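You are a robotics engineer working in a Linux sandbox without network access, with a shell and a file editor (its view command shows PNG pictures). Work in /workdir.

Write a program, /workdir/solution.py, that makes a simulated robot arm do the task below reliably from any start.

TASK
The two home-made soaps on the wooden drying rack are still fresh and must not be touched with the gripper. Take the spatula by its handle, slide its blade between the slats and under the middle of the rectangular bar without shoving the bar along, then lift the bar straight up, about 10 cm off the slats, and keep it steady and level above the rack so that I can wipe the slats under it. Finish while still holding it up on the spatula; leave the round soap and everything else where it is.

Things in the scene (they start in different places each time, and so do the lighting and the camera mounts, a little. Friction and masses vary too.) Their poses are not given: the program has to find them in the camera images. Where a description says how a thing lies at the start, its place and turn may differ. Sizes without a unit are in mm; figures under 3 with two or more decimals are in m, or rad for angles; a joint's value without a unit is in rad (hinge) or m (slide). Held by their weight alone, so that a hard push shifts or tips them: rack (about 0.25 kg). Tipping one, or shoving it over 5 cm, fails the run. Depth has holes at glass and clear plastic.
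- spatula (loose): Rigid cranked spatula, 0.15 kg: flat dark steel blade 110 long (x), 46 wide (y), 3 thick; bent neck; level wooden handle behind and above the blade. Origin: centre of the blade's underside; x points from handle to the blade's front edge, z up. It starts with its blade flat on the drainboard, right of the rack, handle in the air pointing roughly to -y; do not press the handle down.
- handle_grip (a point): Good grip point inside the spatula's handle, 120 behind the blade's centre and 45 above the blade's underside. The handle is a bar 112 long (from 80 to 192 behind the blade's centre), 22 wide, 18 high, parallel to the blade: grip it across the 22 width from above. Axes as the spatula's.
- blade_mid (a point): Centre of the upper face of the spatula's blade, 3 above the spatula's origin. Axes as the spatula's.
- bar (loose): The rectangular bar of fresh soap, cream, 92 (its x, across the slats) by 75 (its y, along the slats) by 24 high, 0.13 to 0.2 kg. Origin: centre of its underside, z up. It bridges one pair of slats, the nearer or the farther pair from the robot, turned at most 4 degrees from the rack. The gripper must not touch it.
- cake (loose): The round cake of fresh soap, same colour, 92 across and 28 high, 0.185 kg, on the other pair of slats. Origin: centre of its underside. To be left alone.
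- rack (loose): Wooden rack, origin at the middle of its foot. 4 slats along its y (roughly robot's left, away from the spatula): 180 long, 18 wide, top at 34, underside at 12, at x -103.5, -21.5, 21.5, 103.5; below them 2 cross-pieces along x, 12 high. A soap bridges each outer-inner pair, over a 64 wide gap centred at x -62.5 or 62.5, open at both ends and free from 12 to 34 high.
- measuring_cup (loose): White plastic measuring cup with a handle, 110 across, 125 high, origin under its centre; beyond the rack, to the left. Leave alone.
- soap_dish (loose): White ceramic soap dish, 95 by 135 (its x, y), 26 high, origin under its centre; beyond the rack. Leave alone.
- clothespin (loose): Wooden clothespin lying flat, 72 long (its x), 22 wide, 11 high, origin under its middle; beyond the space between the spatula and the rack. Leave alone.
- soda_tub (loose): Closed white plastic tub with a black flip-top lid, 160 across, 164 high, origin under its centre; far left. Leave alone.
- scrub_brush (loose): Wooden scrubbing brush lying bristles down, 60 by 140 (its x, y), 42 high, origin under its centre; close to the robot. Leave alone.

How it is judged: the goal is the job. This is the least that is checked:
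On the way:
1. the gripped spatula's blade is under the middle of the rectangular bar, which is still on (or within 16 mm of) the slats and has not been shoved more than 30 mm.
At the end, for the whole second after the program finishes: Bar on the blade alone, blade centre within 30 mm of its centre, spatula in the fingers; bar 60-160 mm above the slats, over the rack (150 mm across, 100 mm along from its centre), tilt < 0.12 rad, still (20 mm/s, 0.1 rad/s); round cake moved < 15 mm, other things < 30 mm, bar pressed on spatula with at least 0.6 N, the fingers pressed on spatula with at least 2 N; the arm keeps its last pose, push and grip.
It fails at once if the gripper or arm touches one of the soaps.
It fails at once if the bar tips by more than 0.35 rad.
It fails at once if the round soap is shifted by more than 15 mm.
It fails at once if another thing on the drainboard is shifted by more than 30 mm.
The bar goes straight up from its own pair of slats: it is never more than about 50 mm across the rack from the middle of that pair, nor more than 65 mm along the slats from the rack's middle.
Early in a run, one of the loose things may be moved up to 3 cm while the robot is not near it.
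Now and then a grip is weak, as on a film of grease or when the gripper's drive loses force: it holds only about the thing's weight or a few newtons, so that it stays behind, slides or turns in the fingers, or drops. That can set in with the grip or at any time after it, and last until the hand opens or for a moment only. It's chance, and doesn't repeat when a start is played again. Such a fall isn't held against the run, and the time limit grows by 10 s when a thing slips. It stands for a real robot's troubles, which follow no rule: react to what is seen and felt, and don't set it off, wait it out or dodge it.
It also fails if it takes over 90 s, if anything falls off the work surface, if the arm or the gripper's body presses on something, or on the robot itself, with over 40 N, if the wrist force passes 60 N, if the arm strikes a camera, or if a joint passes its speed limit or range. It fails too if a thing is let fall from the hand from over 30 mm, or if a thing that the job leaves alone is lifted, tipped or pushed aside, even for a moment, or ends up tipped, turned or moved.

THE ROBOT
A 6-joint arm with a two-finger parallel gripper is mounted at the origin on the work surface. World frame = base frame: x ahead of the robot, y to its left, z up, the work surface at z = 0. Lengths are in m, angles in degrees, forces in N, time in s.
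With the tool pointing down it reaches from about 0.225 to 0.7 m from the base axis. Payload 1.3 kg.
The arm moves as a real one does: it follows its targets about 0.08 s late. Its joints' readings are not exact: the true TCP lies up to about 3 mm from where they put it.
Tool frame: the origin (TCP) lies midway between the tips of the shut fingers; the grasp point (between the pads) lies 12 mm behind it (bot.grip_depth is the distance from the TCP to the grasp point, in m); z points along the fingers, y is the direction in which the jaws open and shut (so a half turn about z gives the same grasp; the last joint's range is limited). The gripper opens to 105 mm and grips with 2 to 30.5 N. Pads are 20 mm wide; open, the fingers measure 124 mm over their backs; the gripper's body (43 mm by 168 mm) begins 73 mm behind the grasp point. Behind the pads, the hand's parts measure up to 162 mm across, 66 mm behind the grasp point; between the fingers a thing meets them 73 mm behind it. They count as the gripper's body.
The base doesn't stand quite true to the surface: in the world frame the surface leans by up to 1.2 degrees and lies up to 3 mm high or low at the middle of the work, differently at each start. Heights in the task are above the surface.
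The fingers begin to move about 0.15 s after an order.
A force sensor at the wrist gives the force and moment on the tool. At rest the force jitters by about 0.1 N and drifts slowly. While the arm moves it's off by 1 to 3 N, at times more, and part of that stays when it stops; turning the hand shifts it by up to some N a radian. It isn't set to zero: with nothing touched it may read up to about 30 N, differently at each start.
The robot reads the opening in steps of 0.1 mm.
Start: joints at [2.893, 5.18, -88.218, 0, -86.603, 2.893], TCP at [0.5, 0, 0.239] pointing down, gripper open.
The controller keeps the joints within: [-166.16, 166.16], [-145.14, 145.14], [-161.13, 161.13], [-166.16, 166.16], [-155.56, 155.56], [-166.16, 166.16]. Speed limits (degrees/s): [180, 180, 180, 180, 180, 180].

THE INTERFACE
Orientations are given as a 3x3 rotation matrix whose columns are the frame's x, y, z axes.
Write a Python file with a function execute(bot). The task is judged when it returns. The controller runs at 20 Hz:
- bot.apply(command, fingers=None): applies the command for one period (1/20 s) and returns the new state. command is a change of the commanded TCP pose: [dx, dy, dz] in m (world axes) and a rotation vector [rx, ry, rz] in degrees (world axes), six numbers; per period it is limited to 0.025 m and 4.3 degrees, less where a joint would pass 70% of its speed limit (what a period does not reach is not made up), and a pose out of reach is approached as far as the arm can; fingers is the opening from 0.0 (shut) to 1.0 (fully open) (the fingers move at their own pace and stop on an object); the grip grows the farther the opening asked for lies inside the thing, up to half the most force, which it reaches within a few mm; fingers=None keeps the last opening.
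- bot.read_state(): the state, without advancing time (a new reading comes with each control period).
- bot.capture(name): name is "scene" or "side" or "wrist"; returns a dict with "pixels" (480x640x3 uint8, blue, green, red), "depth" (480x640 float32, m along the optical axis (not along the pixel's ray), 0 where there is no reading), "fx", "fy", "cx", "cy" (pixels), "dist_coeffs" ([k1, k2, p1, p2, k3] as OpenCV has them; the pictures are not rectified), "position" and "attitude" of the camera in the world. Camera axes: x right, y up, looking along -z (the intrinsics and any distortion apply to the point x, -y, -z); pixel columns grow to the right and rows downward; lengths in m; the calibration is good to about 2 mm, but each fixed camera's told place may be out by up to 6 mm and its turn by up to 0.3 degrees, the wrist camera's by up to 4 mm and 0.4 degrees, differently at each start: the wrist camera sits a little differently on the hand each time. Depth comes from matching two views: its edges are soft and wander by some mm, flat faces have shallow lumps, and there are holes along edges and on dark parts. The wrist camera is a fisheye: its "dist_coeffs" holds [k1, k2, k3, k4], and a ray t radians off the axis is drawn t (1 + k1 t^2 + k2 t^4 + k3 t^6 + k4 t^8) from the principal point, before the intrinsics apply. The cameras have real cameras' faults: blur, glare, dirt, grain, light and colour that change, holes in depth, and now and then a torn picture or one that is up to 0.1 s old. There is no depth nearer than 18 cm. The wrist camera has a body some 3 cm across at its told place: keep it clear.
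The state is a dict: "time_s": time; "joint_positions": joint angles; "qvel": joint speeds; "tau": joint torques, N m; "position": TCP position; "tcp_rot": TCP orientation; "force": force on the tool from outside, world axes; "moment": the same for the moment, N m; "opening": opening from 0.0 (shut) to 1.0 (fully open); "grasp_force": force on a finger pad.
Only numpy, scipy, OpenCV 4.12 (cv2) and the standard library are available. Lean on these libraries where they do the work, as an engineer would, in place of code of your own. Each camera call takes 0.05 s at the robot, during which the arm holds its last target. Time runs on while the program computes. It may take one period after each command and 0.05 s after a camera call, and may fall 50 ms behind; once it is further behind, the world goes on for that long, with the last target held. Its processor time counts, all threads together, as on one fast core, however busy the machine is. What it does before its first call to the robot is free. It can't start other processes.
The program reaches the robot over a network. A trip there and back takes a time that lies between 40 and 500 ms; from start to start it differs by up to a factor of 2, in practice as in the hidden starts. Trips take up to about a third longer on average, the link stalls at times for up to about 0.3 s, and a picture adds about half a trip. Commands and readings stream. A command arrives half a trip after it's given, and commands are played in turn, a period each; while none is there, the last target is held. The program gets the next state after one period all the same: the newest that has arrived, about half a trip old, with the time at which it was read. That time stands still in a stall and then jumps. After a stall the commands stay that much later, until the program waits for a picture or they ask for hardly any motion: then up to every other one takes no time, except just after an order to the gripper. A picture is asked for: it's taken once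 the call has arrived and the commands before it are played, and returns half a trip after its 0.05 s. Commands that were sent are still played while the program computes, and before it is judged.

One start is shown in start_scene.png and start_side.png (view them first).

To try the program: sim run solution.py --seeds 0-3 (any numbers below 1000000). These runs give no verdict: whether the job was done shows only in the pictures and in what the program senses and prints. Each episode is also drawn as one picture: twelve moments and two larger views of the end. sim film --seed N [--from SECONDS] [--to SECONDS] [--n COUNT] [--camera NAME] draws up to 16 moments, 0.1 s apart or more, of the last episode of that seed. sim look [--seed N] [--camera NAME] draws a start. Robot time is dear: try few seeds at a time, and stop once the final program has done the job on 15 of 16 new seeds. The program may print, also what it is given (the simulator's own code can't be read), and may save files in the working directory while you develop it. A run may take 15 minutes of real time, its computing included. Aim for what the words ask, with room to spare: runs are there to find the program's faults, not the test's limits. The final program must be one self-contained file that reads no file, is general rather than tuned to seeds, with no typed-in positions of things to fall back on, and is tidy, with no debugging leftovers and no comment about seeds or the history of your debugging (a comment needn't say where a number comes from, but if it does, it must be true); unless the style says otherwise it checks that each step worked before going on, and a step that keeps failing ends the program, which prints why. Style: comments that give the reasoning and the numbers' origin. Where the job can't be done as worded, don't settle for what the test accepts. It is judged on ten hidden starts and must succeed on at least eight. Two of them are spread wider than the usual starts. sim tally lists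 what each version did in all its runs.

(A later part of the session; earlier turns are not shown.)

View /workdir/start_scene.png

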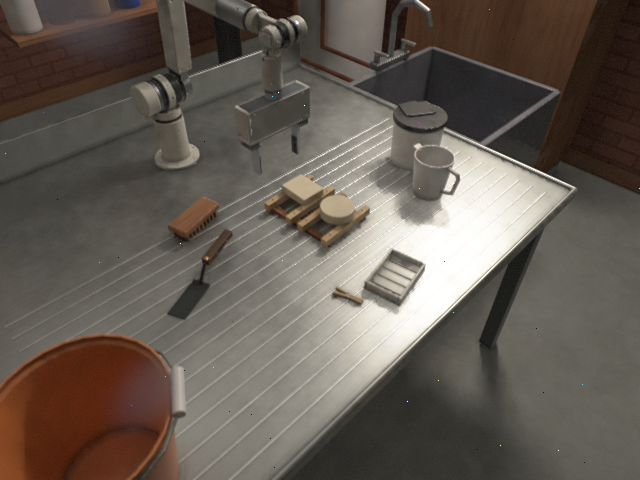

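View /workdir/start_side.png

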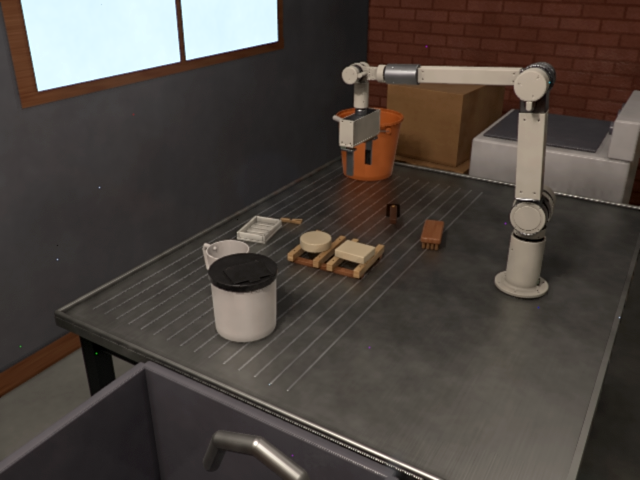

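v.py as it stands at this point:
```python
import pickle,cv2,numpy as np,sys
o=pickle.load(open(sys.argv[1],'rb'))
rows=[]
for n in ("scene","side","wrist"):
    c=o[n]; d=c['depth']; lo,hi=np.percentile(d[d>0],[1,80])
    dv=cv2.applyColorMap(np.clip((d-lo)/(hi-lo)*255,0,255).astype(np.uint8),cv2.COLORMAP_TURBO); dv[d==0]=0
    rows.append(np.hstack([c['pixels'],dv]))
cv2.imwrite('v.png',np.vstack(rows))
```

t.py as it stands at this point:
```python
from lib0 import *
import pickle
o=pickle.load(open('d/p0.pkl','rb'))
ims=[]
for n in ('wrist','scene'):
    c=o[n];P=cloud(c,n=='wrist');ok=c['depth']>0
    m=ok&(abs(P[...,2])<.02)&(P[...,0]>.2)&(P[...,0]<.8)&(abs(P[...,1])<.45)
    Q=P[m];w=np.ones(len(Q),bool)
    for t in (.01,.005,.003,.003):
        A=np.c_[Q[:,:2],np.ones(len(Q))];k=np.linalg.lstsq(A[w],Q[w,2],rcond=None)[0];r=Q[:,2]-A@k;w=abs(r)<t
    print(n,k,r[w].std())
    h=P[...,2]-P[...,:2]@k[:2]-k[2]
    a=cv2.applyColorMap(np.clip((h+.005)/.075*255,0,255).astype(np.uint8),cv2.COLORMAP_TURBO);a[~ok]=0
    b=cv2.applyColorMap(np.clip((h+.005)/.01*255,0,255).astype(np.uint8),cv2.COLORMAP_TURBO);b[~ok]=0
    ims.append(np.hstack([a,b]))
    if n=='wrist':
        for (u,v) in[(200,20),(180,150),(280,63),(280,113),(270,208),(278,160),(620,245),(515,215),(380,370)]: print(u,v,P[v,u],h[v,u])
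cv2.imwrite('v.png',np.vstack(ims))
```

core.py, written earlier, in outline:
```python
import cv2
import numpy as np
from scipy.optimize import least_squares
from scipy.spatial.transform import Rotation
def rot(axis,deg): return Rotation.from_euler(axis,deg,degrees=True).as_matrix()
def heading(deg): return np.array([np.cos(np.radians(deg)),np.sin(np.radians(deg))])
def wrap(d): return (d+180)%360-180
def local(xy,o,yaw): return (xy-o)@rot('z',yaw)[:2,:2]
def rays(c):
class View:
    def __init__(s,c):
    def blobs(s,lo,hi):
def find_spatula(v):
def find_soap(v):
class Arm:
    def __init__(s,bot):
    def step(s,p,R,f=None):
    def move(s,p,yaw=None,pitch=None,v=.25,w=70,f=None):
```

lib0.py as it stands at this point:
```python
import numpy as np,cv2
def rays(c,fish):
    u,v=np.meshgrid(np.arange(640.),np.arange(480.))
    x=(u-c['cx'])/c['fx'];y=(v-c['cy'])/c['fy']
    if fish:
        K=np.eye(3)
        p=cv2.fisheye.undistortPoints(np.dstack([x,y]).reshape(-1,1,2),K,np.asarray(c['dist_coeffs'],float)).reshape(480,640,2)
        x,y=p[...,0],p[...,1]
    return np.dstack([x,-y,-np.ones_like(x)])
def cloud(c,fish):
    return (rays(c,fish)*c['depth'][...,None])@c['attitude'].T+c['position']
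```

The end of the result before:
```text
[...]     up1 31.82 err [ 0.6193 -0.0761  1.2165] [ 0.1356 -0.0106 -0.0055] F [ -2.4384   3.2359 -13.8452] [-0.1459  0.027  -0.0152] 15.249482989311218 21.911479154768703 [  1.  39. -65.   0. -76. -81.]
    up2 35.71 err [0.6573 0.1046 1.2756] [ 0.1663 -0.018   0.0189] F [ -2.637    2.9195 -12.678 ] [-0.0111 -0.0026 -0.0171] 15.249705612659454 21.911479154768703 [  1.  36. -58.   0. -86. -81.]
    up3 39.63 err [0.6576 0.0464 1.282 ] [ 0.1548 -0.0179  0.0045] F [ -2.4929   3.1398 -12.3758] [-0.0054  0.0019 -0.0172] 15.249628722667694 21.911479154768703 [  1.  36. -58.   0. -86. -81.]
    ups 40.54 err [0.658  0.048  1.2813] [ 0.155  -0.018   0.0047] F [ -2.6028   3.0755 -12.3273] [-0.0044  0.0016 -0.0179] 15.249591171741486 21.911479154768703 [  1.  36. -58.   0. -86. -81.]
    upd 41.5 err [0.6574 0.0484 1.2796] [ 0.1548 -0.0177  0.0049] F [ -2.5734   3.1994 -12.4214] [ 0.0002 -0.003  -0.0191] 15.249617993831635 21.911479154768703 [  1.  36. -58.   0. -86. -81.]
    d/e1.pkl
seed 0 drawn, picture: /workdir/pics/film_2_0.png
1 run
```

```bash
cd /workdir; cat > v.py <<'E'
import pickle,cv2,numpy as np,sys
caps,log=pickle.load(open(sys.argv[1],'rb'))
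sel=sys.argv[2:]
a=[cv2.putText(c['pixels'].copy(),t,(5,20),0,.7,(0,255,255),2) for t,c,*_ in caps if not sel or t in sel]
while len(a)%3:a.append(a[0]*0)
cv2.imwrite('v.png',np.vstack([np.hstack(a[i:i+3]) for i in range(0,len(a),3)]))
E
python3 v.py d/e1.pkl survey close down grip lift2 rack low in up1 up2 ups upd
```

View /workdir/v.png

View /workdir/pics/film_2_0.png

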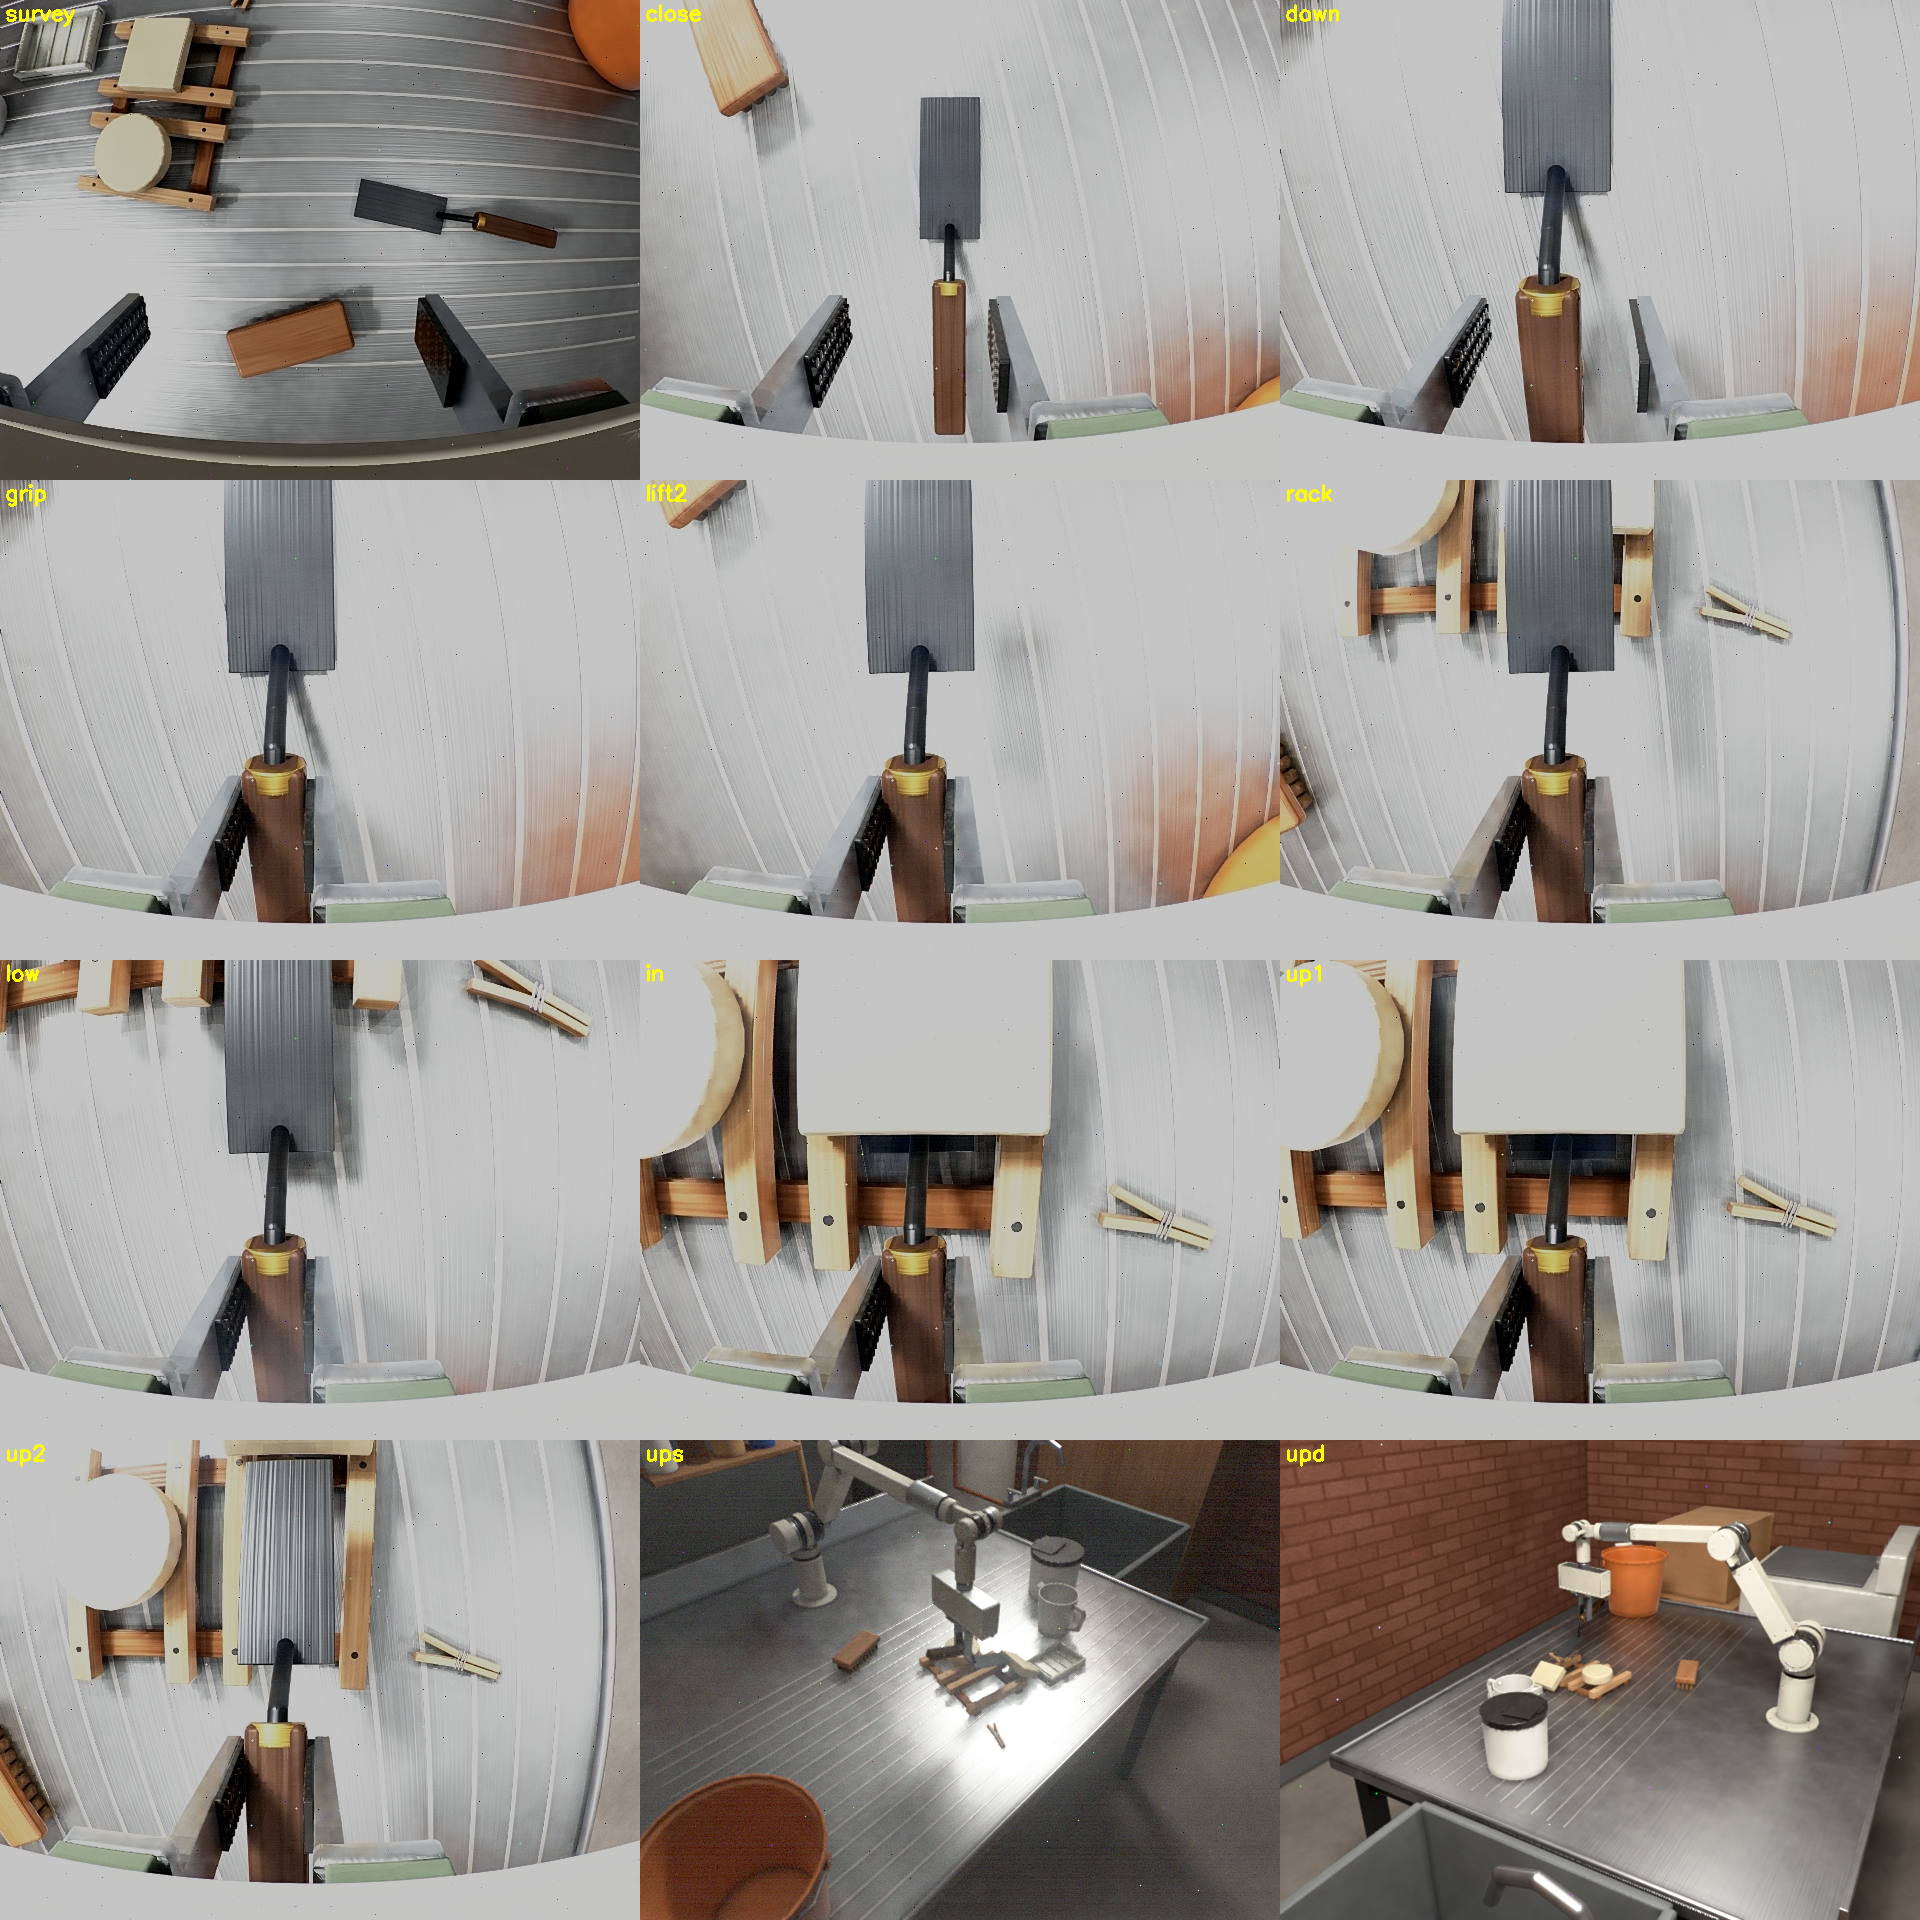

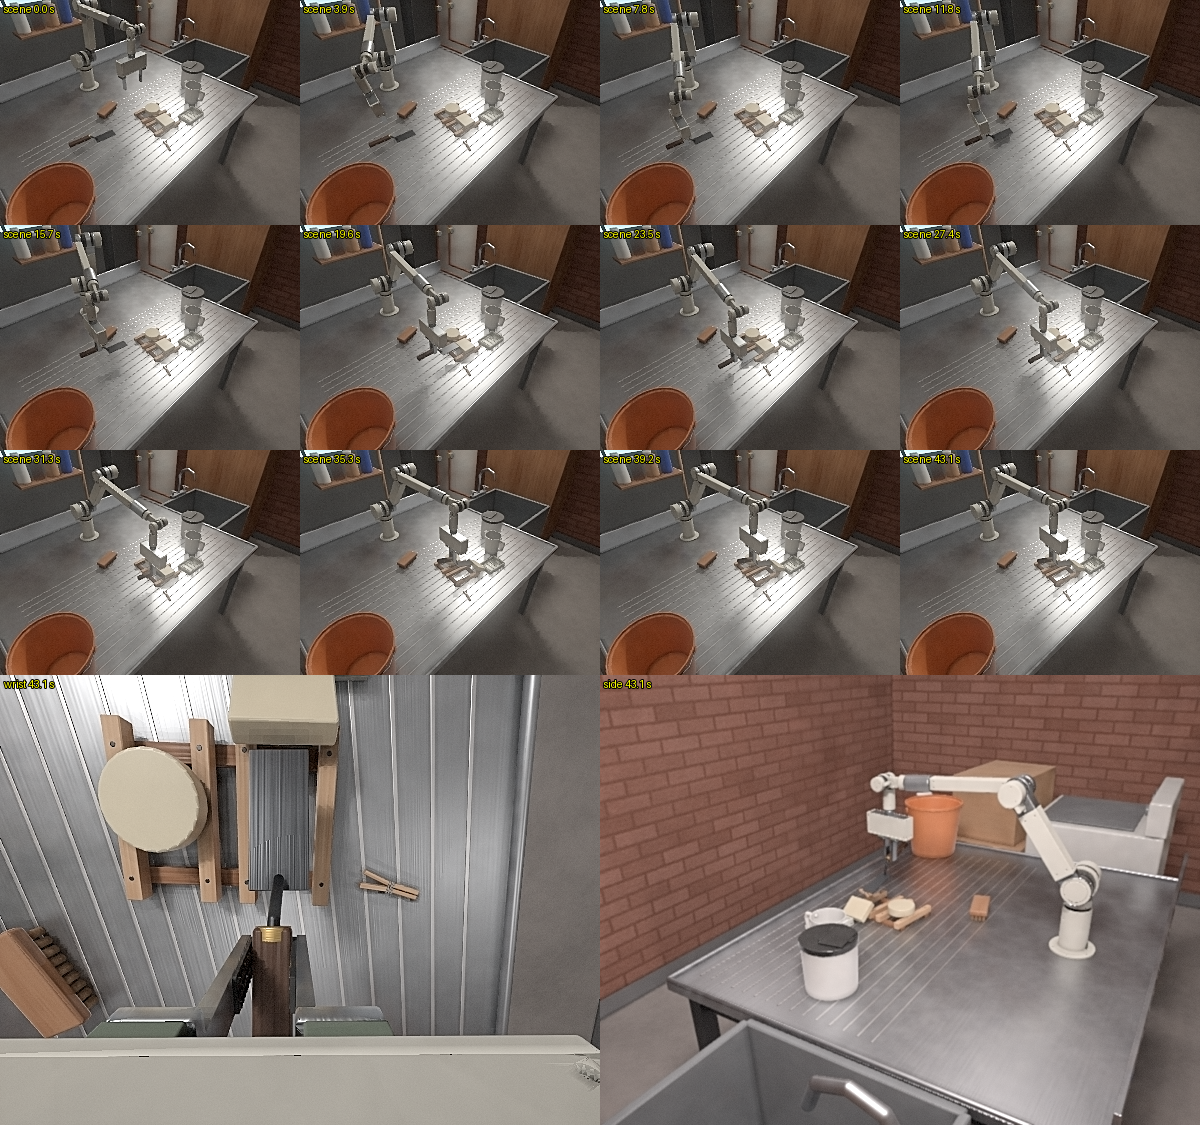

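```bash
cd /workdir; cat > t.py <<'E'
import pickle,numpy as np,sys
np.set_printoptions(precision=3,suppress=True,linewidth=160)
caps,log=pickle.load(open(sys.argv[1],'rb'))
t0,t1=map(float,sys.argv[2:4]);st=int(sys.argv[4]) if len(sys.argv)>4 else 1
for s,p,R in log[::st]:
    if t0<s['time_s']<t1: print(round(s['time_s'],2),(s['position']*1000).round(1),s['force'],s['tcp_rot'].T@s['moment'],round(s['grasp_force'],2),round(s['opening']*105,2))
E
python3 t.py d/e1.pkl 8 11.5 3; echo; python3 t.py d/e1.pkl 29 35.5; sim film --seed 0 --from 30 --to 34.5 --n 12 --camera wrist
```

```text
8.12 [ 480.8 -332.3   34.2] [ -2.061   3.716 -10.982] [-0.014  0.079  0.02 ] 0.0 52.52
8.25 [ 480.8 -332.3   34.2] [ -1.966   3.564 -10.786] [-0.012  0.081  0.02 ] 0.0 52.52
8.37 [ 480.8 -332.3   34.2] [ -2.007   3.53  -11.07 ] [-0.012  0.073  0.026] 0.0 52.52
8.58 [ 480.8 -332.3   34.2] [ -2.027   3.836 -10.961] [-0.009  0.074  0.024] 0.0 36.75
8.72 [ 480.8 -332.3   34.2] [ -1.925   3.531 -11.041] [0.001 0.072 0.021] 15.12 22.03
8.88 [ 480.8 -332.3   34.2] [ -2.103   3.488 -11.258] [0.008 0.083 0.026] 15.12 22.03
9.02 [ 480.8 -332.3   34.2] [ -2.048   3.695 -11.016] [0.01  0.085 0.024] 15.12 22.03
9.18 [ 480.8 -332.3   34.2] [ -2.153   3.587 -10.947] [0.008 0.085 0.032] 15.12 22.03
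9.32 [ 480.8 -332.3   34.2] [ -2.148   3.702 -11.079] [0.006 0.082 0.027] 15.12 22.03
10.15 [ 480.8 -332.3   34.2] [ -2.089   3.563 -11.103] [0.01  0.084 0.029] 15.12 22.03
10.28 [ 480.8 -332.3   34.2] [ -1.929   3.752 -11.062] [0.011 0.081 0.03 ] 15.12 22.03
10.45 [ 480.8 -332.3   34.2] [ -2.116   3.633 -11.102] [0.016 0.078 0.024] 15.12 22.03
10.61 [ 480.8 -332.3   34.2] [ -2.184   3.505 -11.126] [0.016 0.082 0.022] 15.12 22.03
10.76 [ 479.2 -331.3   34.4] [ -2.748   3.033 -11.628] [-0.025  0.03   0.028] 15.11 21.91
10.88 [ 478.1 -330.6   37.4] [ -2.722   3.348 -12.46 ] [-0.003 -0.01   0.022] 15.12 22.03
11.04 [ 479.3 -331.3   46.2] [ -2.042   3.012 -12.18 ] [-0.008 -0.027  0.013] 15.12 22.03
11.2 [ 480.5 -332.1   55.8] [ -3.036   4.099 -12.947] [-0.003 -0.019  0.019] 15.12 22.03
11.36 [ 480.8 -332.3   61.9] [ -2.728   3.339 -12.452] [ 0.002 -0.014  0.017] 15.12 22.03

29.45 [664.5 -15.7  60. ] [ -2.698   3.01  -12.442] [-0.002 -0.033  0.01 ] 15.12 22.03
29.5 [664.5 -15.7  60. ] [ -2.535   3.114 -12.291] [ 0.001 -0.035  0.012] 15.12 22.03
29.56 [664.5 -15.7  60. ] [ -2.645   2.942 -12.495] [-0.005 -0.032  0.019] 15.12 22.03
29.61 [664.5 -15.7  60. ] [ -2.396   2.939 -12.481] [-0.    -0.031  0.014] 15.12 22.03
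29.65 [664.5 -15.7  60. ] [ -2.475   2.909 -12.602] [-0.002 -0.034  0.014] 15.12 22.03
29.7 [664.5 -15.7  60. ] [ -2.503   2.872 -12.565] [-0.002 -0.035  0.015] 15.12 22.03
29.76 [664.5 -15.7  60. ] [ -2.511   3.015 -12.314] [-0.006 -0.036  0.017] 15.12 22.03
29.81 [664.5 -15.7  60. ] [ -2.515   3.036 -12.318] [ 0.001 -0.035  0.013] 15.12 22.03
29.88 [664.5 -15.7  60. ] [ -2.588   2.855 -12.453] [ 0.001 -0.04   0.016] 15.12 22.03
29.93 [664.5 -15.7  60. ] [ -2.557   3.066 -12.366] [ 0.005 -0.034  0.011] 15.12 22.03
29.98 [664.4 -15.7  60. ] [ -2.243   3.175 -12.356] [-0.006 -0.032  0.016] 15.12 22.03
30.03 [664.3 -15.7  60.1] [ -2.561   2.829 -12.393] [-0.007 -0.028  0.017] 15.12 22.03
30.07 [664.4 -15.7  60.3] [ -2.374   2.884 -12.288] [-0.004 -0.031  0.02 ] 15.12 22.03
30.12 [664.4 -15.7  60.4] [ -2.584   3.156 -12.144] [-0.011 -0.029  0.02 ] 15.12 22.03
30.15 [664.4 -15.7  60.5] [ -2.656   2.899 -12.156] [-0.007 -0.024  0.019] 15.12 22.03
30.15 [664.4 -15.7  60.5] [ -2.656   2.899 -12.156] [-0.007 -0.024  0.019] 15.12 22.03
30.15 [664.4 -15.7  60.5] [ -2.656   2.899 -12.156] [-0.007 -0.024  0.019] 15.12 22.03
30.15 [664.4 -15.7  60.5] [ -2.656   2.899 -12.156] [-0.007 -0.024  0.019] 15.12 22.03
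30.37 [663.9 -15.7  61.6] [ -2.29    3.127 -12.572] [-0.018 -0.017  0.023] 15.12 22.03
30.42 [663.8 -15.7  61.9] [ -2.06    3.001 -12.555] [-0.015 -0.031  0.021] 15.12 22.03
30.46 [663.7 -15.7  62.3] [ -2.337   2.901 -12.641] [-0.003 -0.034  0.017] 15.12 22.03
30.49 [663.8 -15.7  62.8] [ -2.246   3.5   -12.382] [-0.019 -0.012  0.02 ] 15.12 22.03
30.54 [663.9 -15.7  63.5] [ -2.388   2.986 -12.243] [-0.009 -0.025  0.018] 15.12 22.03
30.62 [664.  -15.7  65. ] [ -2.973   2.646 -12.962] [-0.007 -0.028  0.02 ] 15.12 22.03
30.68 [664.1 -15.9  66.3] [ -2.888   2.57  -12.486] [-0.006 -0.124  0.018] 15.12 21.91
30.68 [664.1 -15.9  66.3] [ -2.888   2.57  -12.486] [-0.006 -0.124  0.018] 15.12 21.91
30.72 [664.2 -15.9  67.4] [ -3.284   3.286 -12.745] [ 0.002 -0.076  0.015] 15.12 22.03
30.77 [664.3 -15.9  68.8] [ -3.124   3.276 -12.443] [ 0.002 -0.1    0.018] 15.12 22.03
30.88 [664.2 -15.8  71. ] [ -2.735   3.247 -13.57 ] [ 0.041 -0.116 -0.006] 15.24 21.91
30.93 [664.  -15.8  71.9] [ -2.753   3.098 -13.528] [ 0.02  -0.111  0.015] 15.25 21.91
30.98 [664.1 -15.8  72.9] [ -2.545   3.109 -13.59 ] [ 0.011 -0.124  0.018] 15.25 21.91
31.0 [664.1 -15.8  73.2] [ -2.601   3.238 -13.573] [ 0.004 -0.121  0.02 ] 15.25 21.91
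31.04 [664.2 -15.8  74.1] [ -2.443   3.119 -14.152] [ 0.008 -0.128  0.016] 15.25 21.91
31.09 [664.3 -15.8  75.1] [ -2.519   3.105 -13.795] [ 0.023 -0.121  0.013] 15.25 21.91
31.18 [664.4 -15.8  76.6] [ -2.373   3.522 -13.873] [ 0.001 -0.114  0.02 ] 15.25 21.91
31.22 [664.4 -15.8  77.3] [ -2.12    3.204 -13.794] [ 0.007 -0.124  0.019] 15.25 21.91
31.27 [664.5 -15.8  77.9] [ -2.15    3.486 -14.436] [-0.003 -0.125  0.019] 15.25 21.91
31.32 [664.5 -15.8  78.5] [ -2.125   3.264 -14.044] [-0.    -0.124  0.024] 15.25 21.91
32.02 [664.5 -15.8  79.9] [ -2.537   3.181 -13.84 ] [ 0.011 -0.15   0.016] 15.25 21.91
32.07 [664.5 -15.8  79.9] [ -2.456   3.231 -13.997] [ 0.005 -0.148  0.02 ] 15.25 21.91
32.09 [664.5 -15.8  79.9] [ -2.42    3.195 -14.111] [ 0.011 -0.152  0.012] 15.25 21.91
32.14 [664.5 -15.8  79.9] [ -2.51    3.146 -13.905] [ 0.004 -0.148  0.018] 15.25 21.91
32.22 [664.5 -15.8  79.9] [ -2.422   3.195 -13.98 ] [ 0.009 -0.15   0.018] 15.25 21.91
32.27 [664.5 -15.7  79.9] [ -2.72    3.176 -13.879] [ 0.003 -0.15   0.025] 15.25 21.91
32.3 [664.5 -15.7  79.9] [ -2.354   3.152 -13.891] [ 0.01  -0.15   0.016] 15.25 21.91
32.35 [664.5 -15.7  79.9] [ -2.763   3.328 -14.074] [ 0.013 -0.155  0.014] 15.25 21.91
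32.4 [664.5 -15.7  79.9] [ -2.573   3.395 -14.016] [ 0.007 -0.15   0.017] 15.25 21.91
32.45 [664.5 -15.7  79.9] [ -2.49    3.223 -14.204] [-0.003 -0.15   0.021] 15.25 21.91
32.49 [664.5 -15.7  80. ] [ -2.521   3.536 -13.929] [ 0.011 -0.147  0.022] 15.25 21.91
32.52 [664.5 -15.7  80.2] [ -2.498   3.216 -14.071] [ 0.004 -0.154  0.021] 15.25 21.91
32.58 [664.5 -15.7  80.7] [ -2.514   3.125 -13.663] [ 0.031 -0.133  0.014] 15.25 21.91
32.62 [664.6 -15.6  81.2] [ -2.53    2.952 -13.68 ] [ 0.002 -0.105  0.013] 15.25 21.91
32.67 [664.6 -15.7  81.9] [ -2.39    2.736 -14.022] [ 0.003 -0.13   0.016] 15.25 21.91
32.77 [664.6 -15.7  83.5] [ -2.236   3.244 -13.521] [ 0.016 -0.131  0.02 ] 15.25 21.91
32.82 [664.6 -15.7  84.5] [ -2.627   3.039 -13.49 ] [ 0.027 -0.121  0.021] 15.25 21.91
32.84 [664.6 -15.7  85. ] [ -2.675   3.064 -13.872] [ 0.03  -0.121  0.019] 15.25 21.91
32.89 [664.6 -15.7  86.1] [ -2.384   2.876 -13.952] [ 0.017 -0.127  0.023] 15.25 21.91
32.96 [664.5 -15.7  87.9] [ -2.177   2.968 -14.275] [ 0.004 -0.128  0.02 ] 15.25 21.91
33.01 [664.5 -15.7  89.3] [ -2.79    3.141 -13.933] [ 0.009 -0.118  0.02 ] 15.25 21.91
33.05 [664.5 -15.7  90.6] [ -2.377   3.461 -13.832] [ 0.007 -0.127  0.027] 15.25 21.91
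33.1 [664.6 -15.7  92.1] [ -2.453   3.764 -13.377] [ 0.008 -0.118  0.018] 15.25 21.91
33.16 [664.6 -15.7  93.6] [ -1.675   3.66  -14.137] [ 0.    -0.12   0.018] 15.25 21.91
33.21 [664.5 -15.7  95.1] [ -1.669   3.721 -14.163] [ 0.008 -0.121  0.019] 15.25 21.91
33.24 [664.4 -15.7  96.3] [ -1.807   3.378 -14.515] [ 0.014 -0.135  0.017] 15.25 21.91
33.27 [664.4 -15.7  97.6] [ -1.298   3.631 -13.833] [ 0.002 -0.126  0.02 ] 15.25 21.91
33.33 [664.5 -15.7  99.6] [ -1.758   3.124 -14.058] [-0.007 -0.133  0.024] 15.25 21.91
33.41 [664.5 -15.7 103.3] [ -2.369   2.925 -14.016] [-0.002 -0.144  0.014] 15.25 21.91
33.46 [664.6 -15.7 105.5] [ -2.394   3.854 -14.225] [ 0.002 -0.138  0.021] 15.25 21.91
33.46 [664.6 -15.7 105.5] [ -2.394   3.854 -14.225] [ 0.002 -0.138  0.021] 15.25 21.91
33.5 [664.6 -15.7 107.4] [ -2.588   3.813 -13.75 ] [ 0.008 -0.147  0.019] 15.25 21.91
33.55 [664.6 -15.7 109.8] [ -2.593   2.723 -13.802] [-0.002 -0.148  0.018] 15.25 21.91
33.66 [664.6 -15.7 114.9] [ -1.892   2.854 -13.5  ] [-0.008 -0.17   0.014] 15.25 21.91
33.7 [664.6 -15.7 116.9] [ -2.179   3.453 -13.36 ] [ 0.    -0.159  0.022] 15.25 21.91
33.75 [664.6 -15.7 119.4] [ -2.095   2.824 -14.304] [ 0.    -0.132  0.016] 15.25 21.91
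33.78 [664.6 -15.7 121.1] [ -2.089   2.51  -13.216] [ 0.011 -0.14   0.022] 15.25 21.91
33.83 [664.7 -15.7 123.6] [ -1.662   2.859 -13.479] [ 0.015 -0.164  0.024] 15.25 21.91
33.88 [664.7 -15.7 126.1] [ -2.142   2.308 -13.09 ] [ 0.022 -0.16   0.015] 15.25 21.91
33.95 [664.7 -15.7 129.5] [ -2.39    2.566 -12.523] [ 0.007 -0.202  0.02 ] 15.25 21.91
33.99 [664.8 -15.6 131.8] [ -2.157   2.955 -12.237] [-0.011 -0.038  0.019] 15.25 21.91
34.04 [664.9 -15.6 134.5] [ -1.875   3.149 -11.614] [-0.007  0.012  0.022] 15.25 21.91
34.09 [665.  -15.6 136.9] [ -2.269   3.21  -11.873] [-0.003  0.023  0.015] 15.25 21.91
34.1 [664.9 -15.6 137.3] [ -2.398   3.21  -11.932] [0.004 0.025 0.014] 15.25 21.91
34.13 [664.9 -15.6 138.8] [ -2.754   2.63  -12.48 ] [-0.001 -0.017  0.018] 15.25 21.91
34.18 [664.8 -15.6 141. ] [ -2.746   2.982 -12.878] [-0.007 -0.011  0.018] 15.25 21.91
34.31 [664.7 -15.6 146.3] [ -2.655   3.192 -12.992] [-0.01  -0.006  0.022] 15.25 21.91
34.35 [664.6 -15.6 148.1] [ -1.816   3.025 -12.496] [-0.015 -0.011  0.021] 15.25 21.91
34.39 [664.6 -15.6 149.8] [ -3.044   2.817 -12.811] [-0.004 -0.002  0.015] 15.25 21.91
34.39 [664.6 -15.6 149.8] [ -3.044   2.817 -12.811] [-0.004 -0.002  0.015] 15.25 21.91
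34.39 [664.6 -15.6 149.8] [ -3.044   2.817 -12.811] [-0.004 -0.002  0.015] 15.25 21.91
34.53 [664.6 -15.6 155.2] [ -3.05    3.539 -12.342] [0.005 0.001 0.017] 15.25 21.91
34.58 [664.6 -15.6 157. ] [ -2.548   2.814 -12.742] [-0.006  0.002  0.022] 15.25 21.91
34.63 [664.6 -15.6 158.7] [ -2.716   3.459 -12.454] [0.003 0.001 0.015] 15.25 21.91
34.66 [664.6 -15.6 159.5] [ -2.799   3.705 -12.056] [0.001 0.007 0.021] 15.25 21.91
34.71 [664.6 -15.6 161. ] [ -2.726   2.997 -12.15 ] [0.011 0.007 0.014] 15.25 21.91
34.78 [664.7 -15.6 162.3] [ -2.069   3.281 -12.455] [-0.01  -0.003  0.015] 15.25 21.91
34.83 [664.5 -15.6 162.8] [ -2.352   3.499 -12.315] [ 0.002 -0.004  0.017] 15.25 21.91
34.88 [664.4 -15.6 163.7] [ -2.58    3.819 -12.466] [-0.01  -0.002  0.016] 15.25 21.91
34.93 [664.4 -15.6 164.8] [ -2.408   3.45  -12.973] [-0.007 -0.004  0.016] 15.25 21.91
35.02 [664.5 -15.6 166.7] [ -2.447   3.239 -13.28 ] [-0.002  0.003  0.018] 15.25 21.91
35.07 [664.6 -15.6 167.7] [ -2.405   3.103 -12.899] [-0.001  0.003  0.02 ] 15.25 21.91
35.12 [664.6 -15.6 168.4] [ -2.079   2.918 -12.626] [-0.003  0.     0.018] 15.25 21.91
picture: /workdir/pics/part_0_0.png
```

```bash
cd /workdir; cat > t.py <<'E'
from core import *
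import pickle
np.set_printoptions(precision=4,suppress=True,linewidth=160)
caps,log=pickle.load(open('d/e1.pkl','rb'))
C={t:(c,s) for t,c,s,*_ in caps}
c,s=C['survey']
R=s['tcp_rot'];print(R.T@(c['position']-s['position']),R.T@c['attitude'])
cp=R.T@(c['position']-s['position']);A=R.T@c['attitude']
# re-project the picture onto the plane of each pad (tool y = +-52.5)
out=[]
for y in(-.0525,.0525):
    X,Z=np.meshgrid(np.arange(-.03,.03,.0001),np.arange(-.08,.01,.0001))
    P=(np.dstack([X,np.full_like(X,y),Z]).reshape(-1,3)-cp)@A*[1,-1,-1]
    K=np.array([[c['fx'],0,c['cx']],[0,c['fy'],c['cy']],[0,0,1]])
    uv=cv2.fisheye.distortPoints((P[:,:2]/P[:,2:]).reshape(-1,1,2),K,c['dist_coeffs']).reshape(*X.shape,2).astype(np.float32)
    im=cv2.remap(c['pixels'],uv[...,0],uv[...,1],cv2.INTER_CUBIC)
    im=(255*(im/255.)**.5).astype(np.uint8)
    for k in range(0,900,100):cv2.line(im,(0,k),(600,k),(0,255,255),1);cv2.putText(im,str(k//10-80),(0,k-2),0,.5,(0,255,255))
    for k in range(0,600,100):cv2.line(im,(k,0),(k,900),(0,255,255),1)
    out.append(im)
cv2.imwrite('v.png',np.hstack(out))
for t in C:
    print(t,C[t][1]['joint_positions'].round(2),C[t][1]['position'])
E
python3 t.py
```

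View /workdir/v.png

View /workdir/pics/part_0_0.png

```text
[ 0.067   0.0167 -0.1441] [[ 0.0008  0.9671  0.2542]
 [ 1.     -0.0006 -0.0006]
 [-0.0004  0.2542 -0.9671]]
survey [-11.03 -12.6  -93.24   2.31 -87.41 -10.91] [ 0.4406 -0.0999  0.3413]
close [ -36.18   22.99  -76.78   11.09  -85.42 -115.97] [ 0.4746 -0.31    0.1615]
above [ -32.28   24.15  -82.84    0.15  -73.06 -110.33] [ 0.4809 -0.3327  0.1014]
down [ -32.25   28.27  -86.11    0.15  -65.68 -110.32] [ 0.4808 -0.3323  0.0342]
grip [ -32.24   28.28  -86.11    0.15  -65.67 -110.36] [ 0.4808 -0.3323  0.0342]
lift [ -32.24   26.23  -84.88    0.16  -68.94 -110.33] [ 0.4808 -0.3322  0.0643]
lift2 [ -32.24   22.71  -80.91    0.16  -76.43 -110.3 ] [ 0.4808 -0.3322  0.1313]
rack [ -4.85  35.64 -59.83   0.15 -84.53 -86.87] [ 0.6555 -0.0802  0.1612]
pre [ -9.69  37.03 -62.86   0.15 -80.19 -91.66] [ 0.6476 -0.1354  0.1206]
low [ -9.61  39.64 -66.66   0.16 -73.7  -91.68] [ 0.6479 -0.1345  0.0599]
lows [ -9.61  39.64 -66.66   0.16 -73.7  -91.68] [ 0.6479 -0.1346  0.0599]
lowd [ -9.61  39.64 -66.66   0.16 -73.7  -91.68] [ 0.6479 -0.1345  0.0599]
half [ -4.84  39.38 -67.06   0.16 -73.57 -86.91] [ 0.6554 -0.0801  0.0599]
in [  0.75  40.17 -65.89   0.17 -73.92 -81.31] [ 0.6645 -0.0157  0.06  ]
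up1 [  0.76  39.17 -64.83   0.14 -75.98 -81.29] [ 0.6645 -0.0158  0.0799]
up2 [  0.76  36.35 -57.75   0.17 -85.87 -81.29] [ 0.6645 -0.0156  0.17  ]
up3 [  0.76  36.35 -57.75   0.15 -85.87 -81.28] [ 0.6645 -0.0157  0.17  ]
ups [  0.76  36.35 -57.75   0.16 -85.87 -81.28] [ 0.6645 -0.0157  0.17  ]
upd [  0.76  36.35 -57.75   0.15 -85.87 -81.28] [ 0.6645 -0.0157  0.17  ]
```

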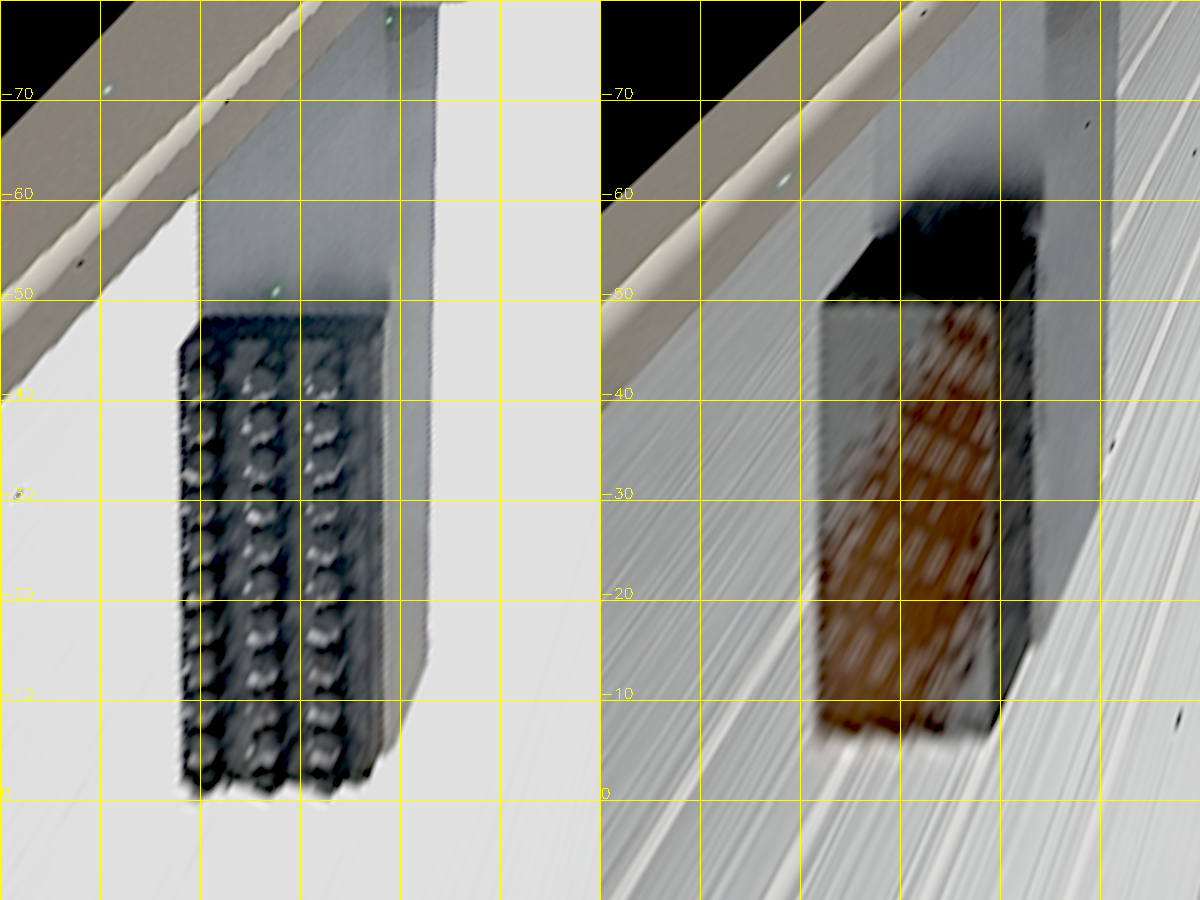

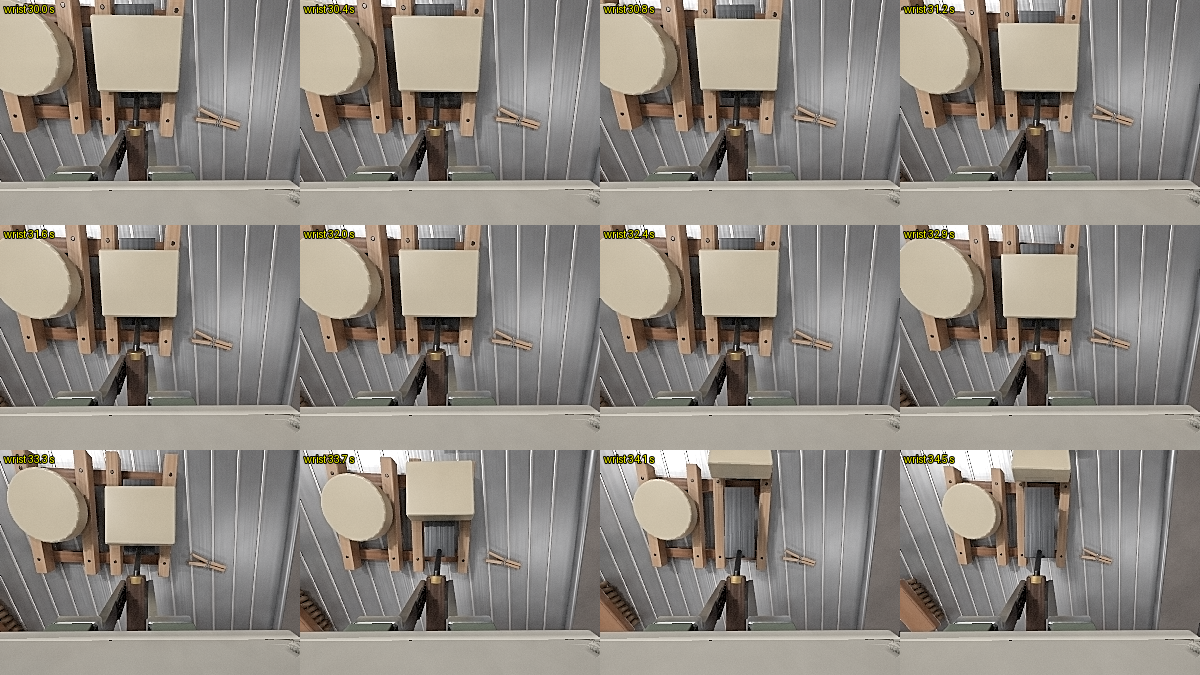

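```bash
cd /workdir; cat > t.py <<'E'
from core import *
import pickle
np.set_printoptions(precision=4,suppress=True,linewidth=160)
caps,log=pickle.load(open('d/e1.pkl','rb'))
S=[s for s,_,_ in log[:420:3]]
def fk(q,k,sg):
    R=rot('z',q[0]);p=R@[k[0],k[1],k[2]]
    R=R@rot('y',q[1]);p=p+R@[0,0,k[3]]
    R=R@rot('y',-q[2]);p=p+R@[k[4],0,k[5]]
    R=R@rot('z',sg[0]*q[3]);p=p+R@[0,k[6],0]
    R=R@rot('y',-q[4]);p=p+R@[k[8],0,k[7]]
    R=R@rot('z',sg[1]*q[5])@rot('z',180)
    return p,R
for sg in[(1,1),(1,-1),(-1,1),(-1,-1)]:
    e=[np.linalg.norm(Rotation.from_matrix(fk(s['joint_positions'],np.zeros(9),sg)[1]@s['tcp_rot'].T).as_rotvec(degrees=True)) for s in S]
    r=least_squares(lambda k:np.concatenate([fk(s['joint_positions'],k,sg)[0]-s['position'] for s in S]),np.full(9,.1))
    print(sg,max(e),r.x,abs(r.fun).max())
from lib0 import cloud
o=pickle.load(open('d/p0.pkl','rb'));c=o['scene'];P=cloud(c,False)
m=(c['depth']>0)&(P[...,2]>.1)&(P[...,1]<-.3)&(P[...,0]>.3)
print(P[m].min(0),P[m].max(0));
for z in(.1,.15,.2,.24):
  Q=P[m&(abs(P[...,2]-z)<.01)]
  if len(Q):
    r=least_squares(lambda k:np.hypot(*(Q[:,:2]-k[:2]).T)-k[2],[.8,-.6,.1]);print(z,r.x)
E
python3 t.py
```

```text
(1, 1) 4.4776669990115976e-14 [ 0.      0.01    0.2234  0.3287 -0.      0.4705 -0.0352  0.2844  0.    ] 3.5900532546762065e-10
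(1, -1) 179.79400658901852 [ 0.      0.01    0.2234  0.3287 -0.      0.4705 -0.0352  0.2844  0.    ] 3.5900532546762065e-10
(-1, 1) 24.365622389359643 [-0.023   0.0099 -0.0729  0.2871  0.0523  0.4736 -0.0314 -0.0983 -0.0543] 0.0514939594284326
(-1, -1) 179.75064177415766 [-0.023   0.0099 -0.0729  0.2871  0.0523  0.4736 -0.0314 -0.0983 -0.0543] 0.0514939594284326
[ 0.5794 -0.7188  0.1   ] [ 0.92   -0.454   0.2383]
0.1 [ 0.7887 -0.6008  0.1077]
0.15 [ 0.7884 -0.6012  0.113 ]
0.2 [ 0.7917 -0.6021  0.1209]
0.24 [ 0.7878 -0.6024  0.128 ]
```

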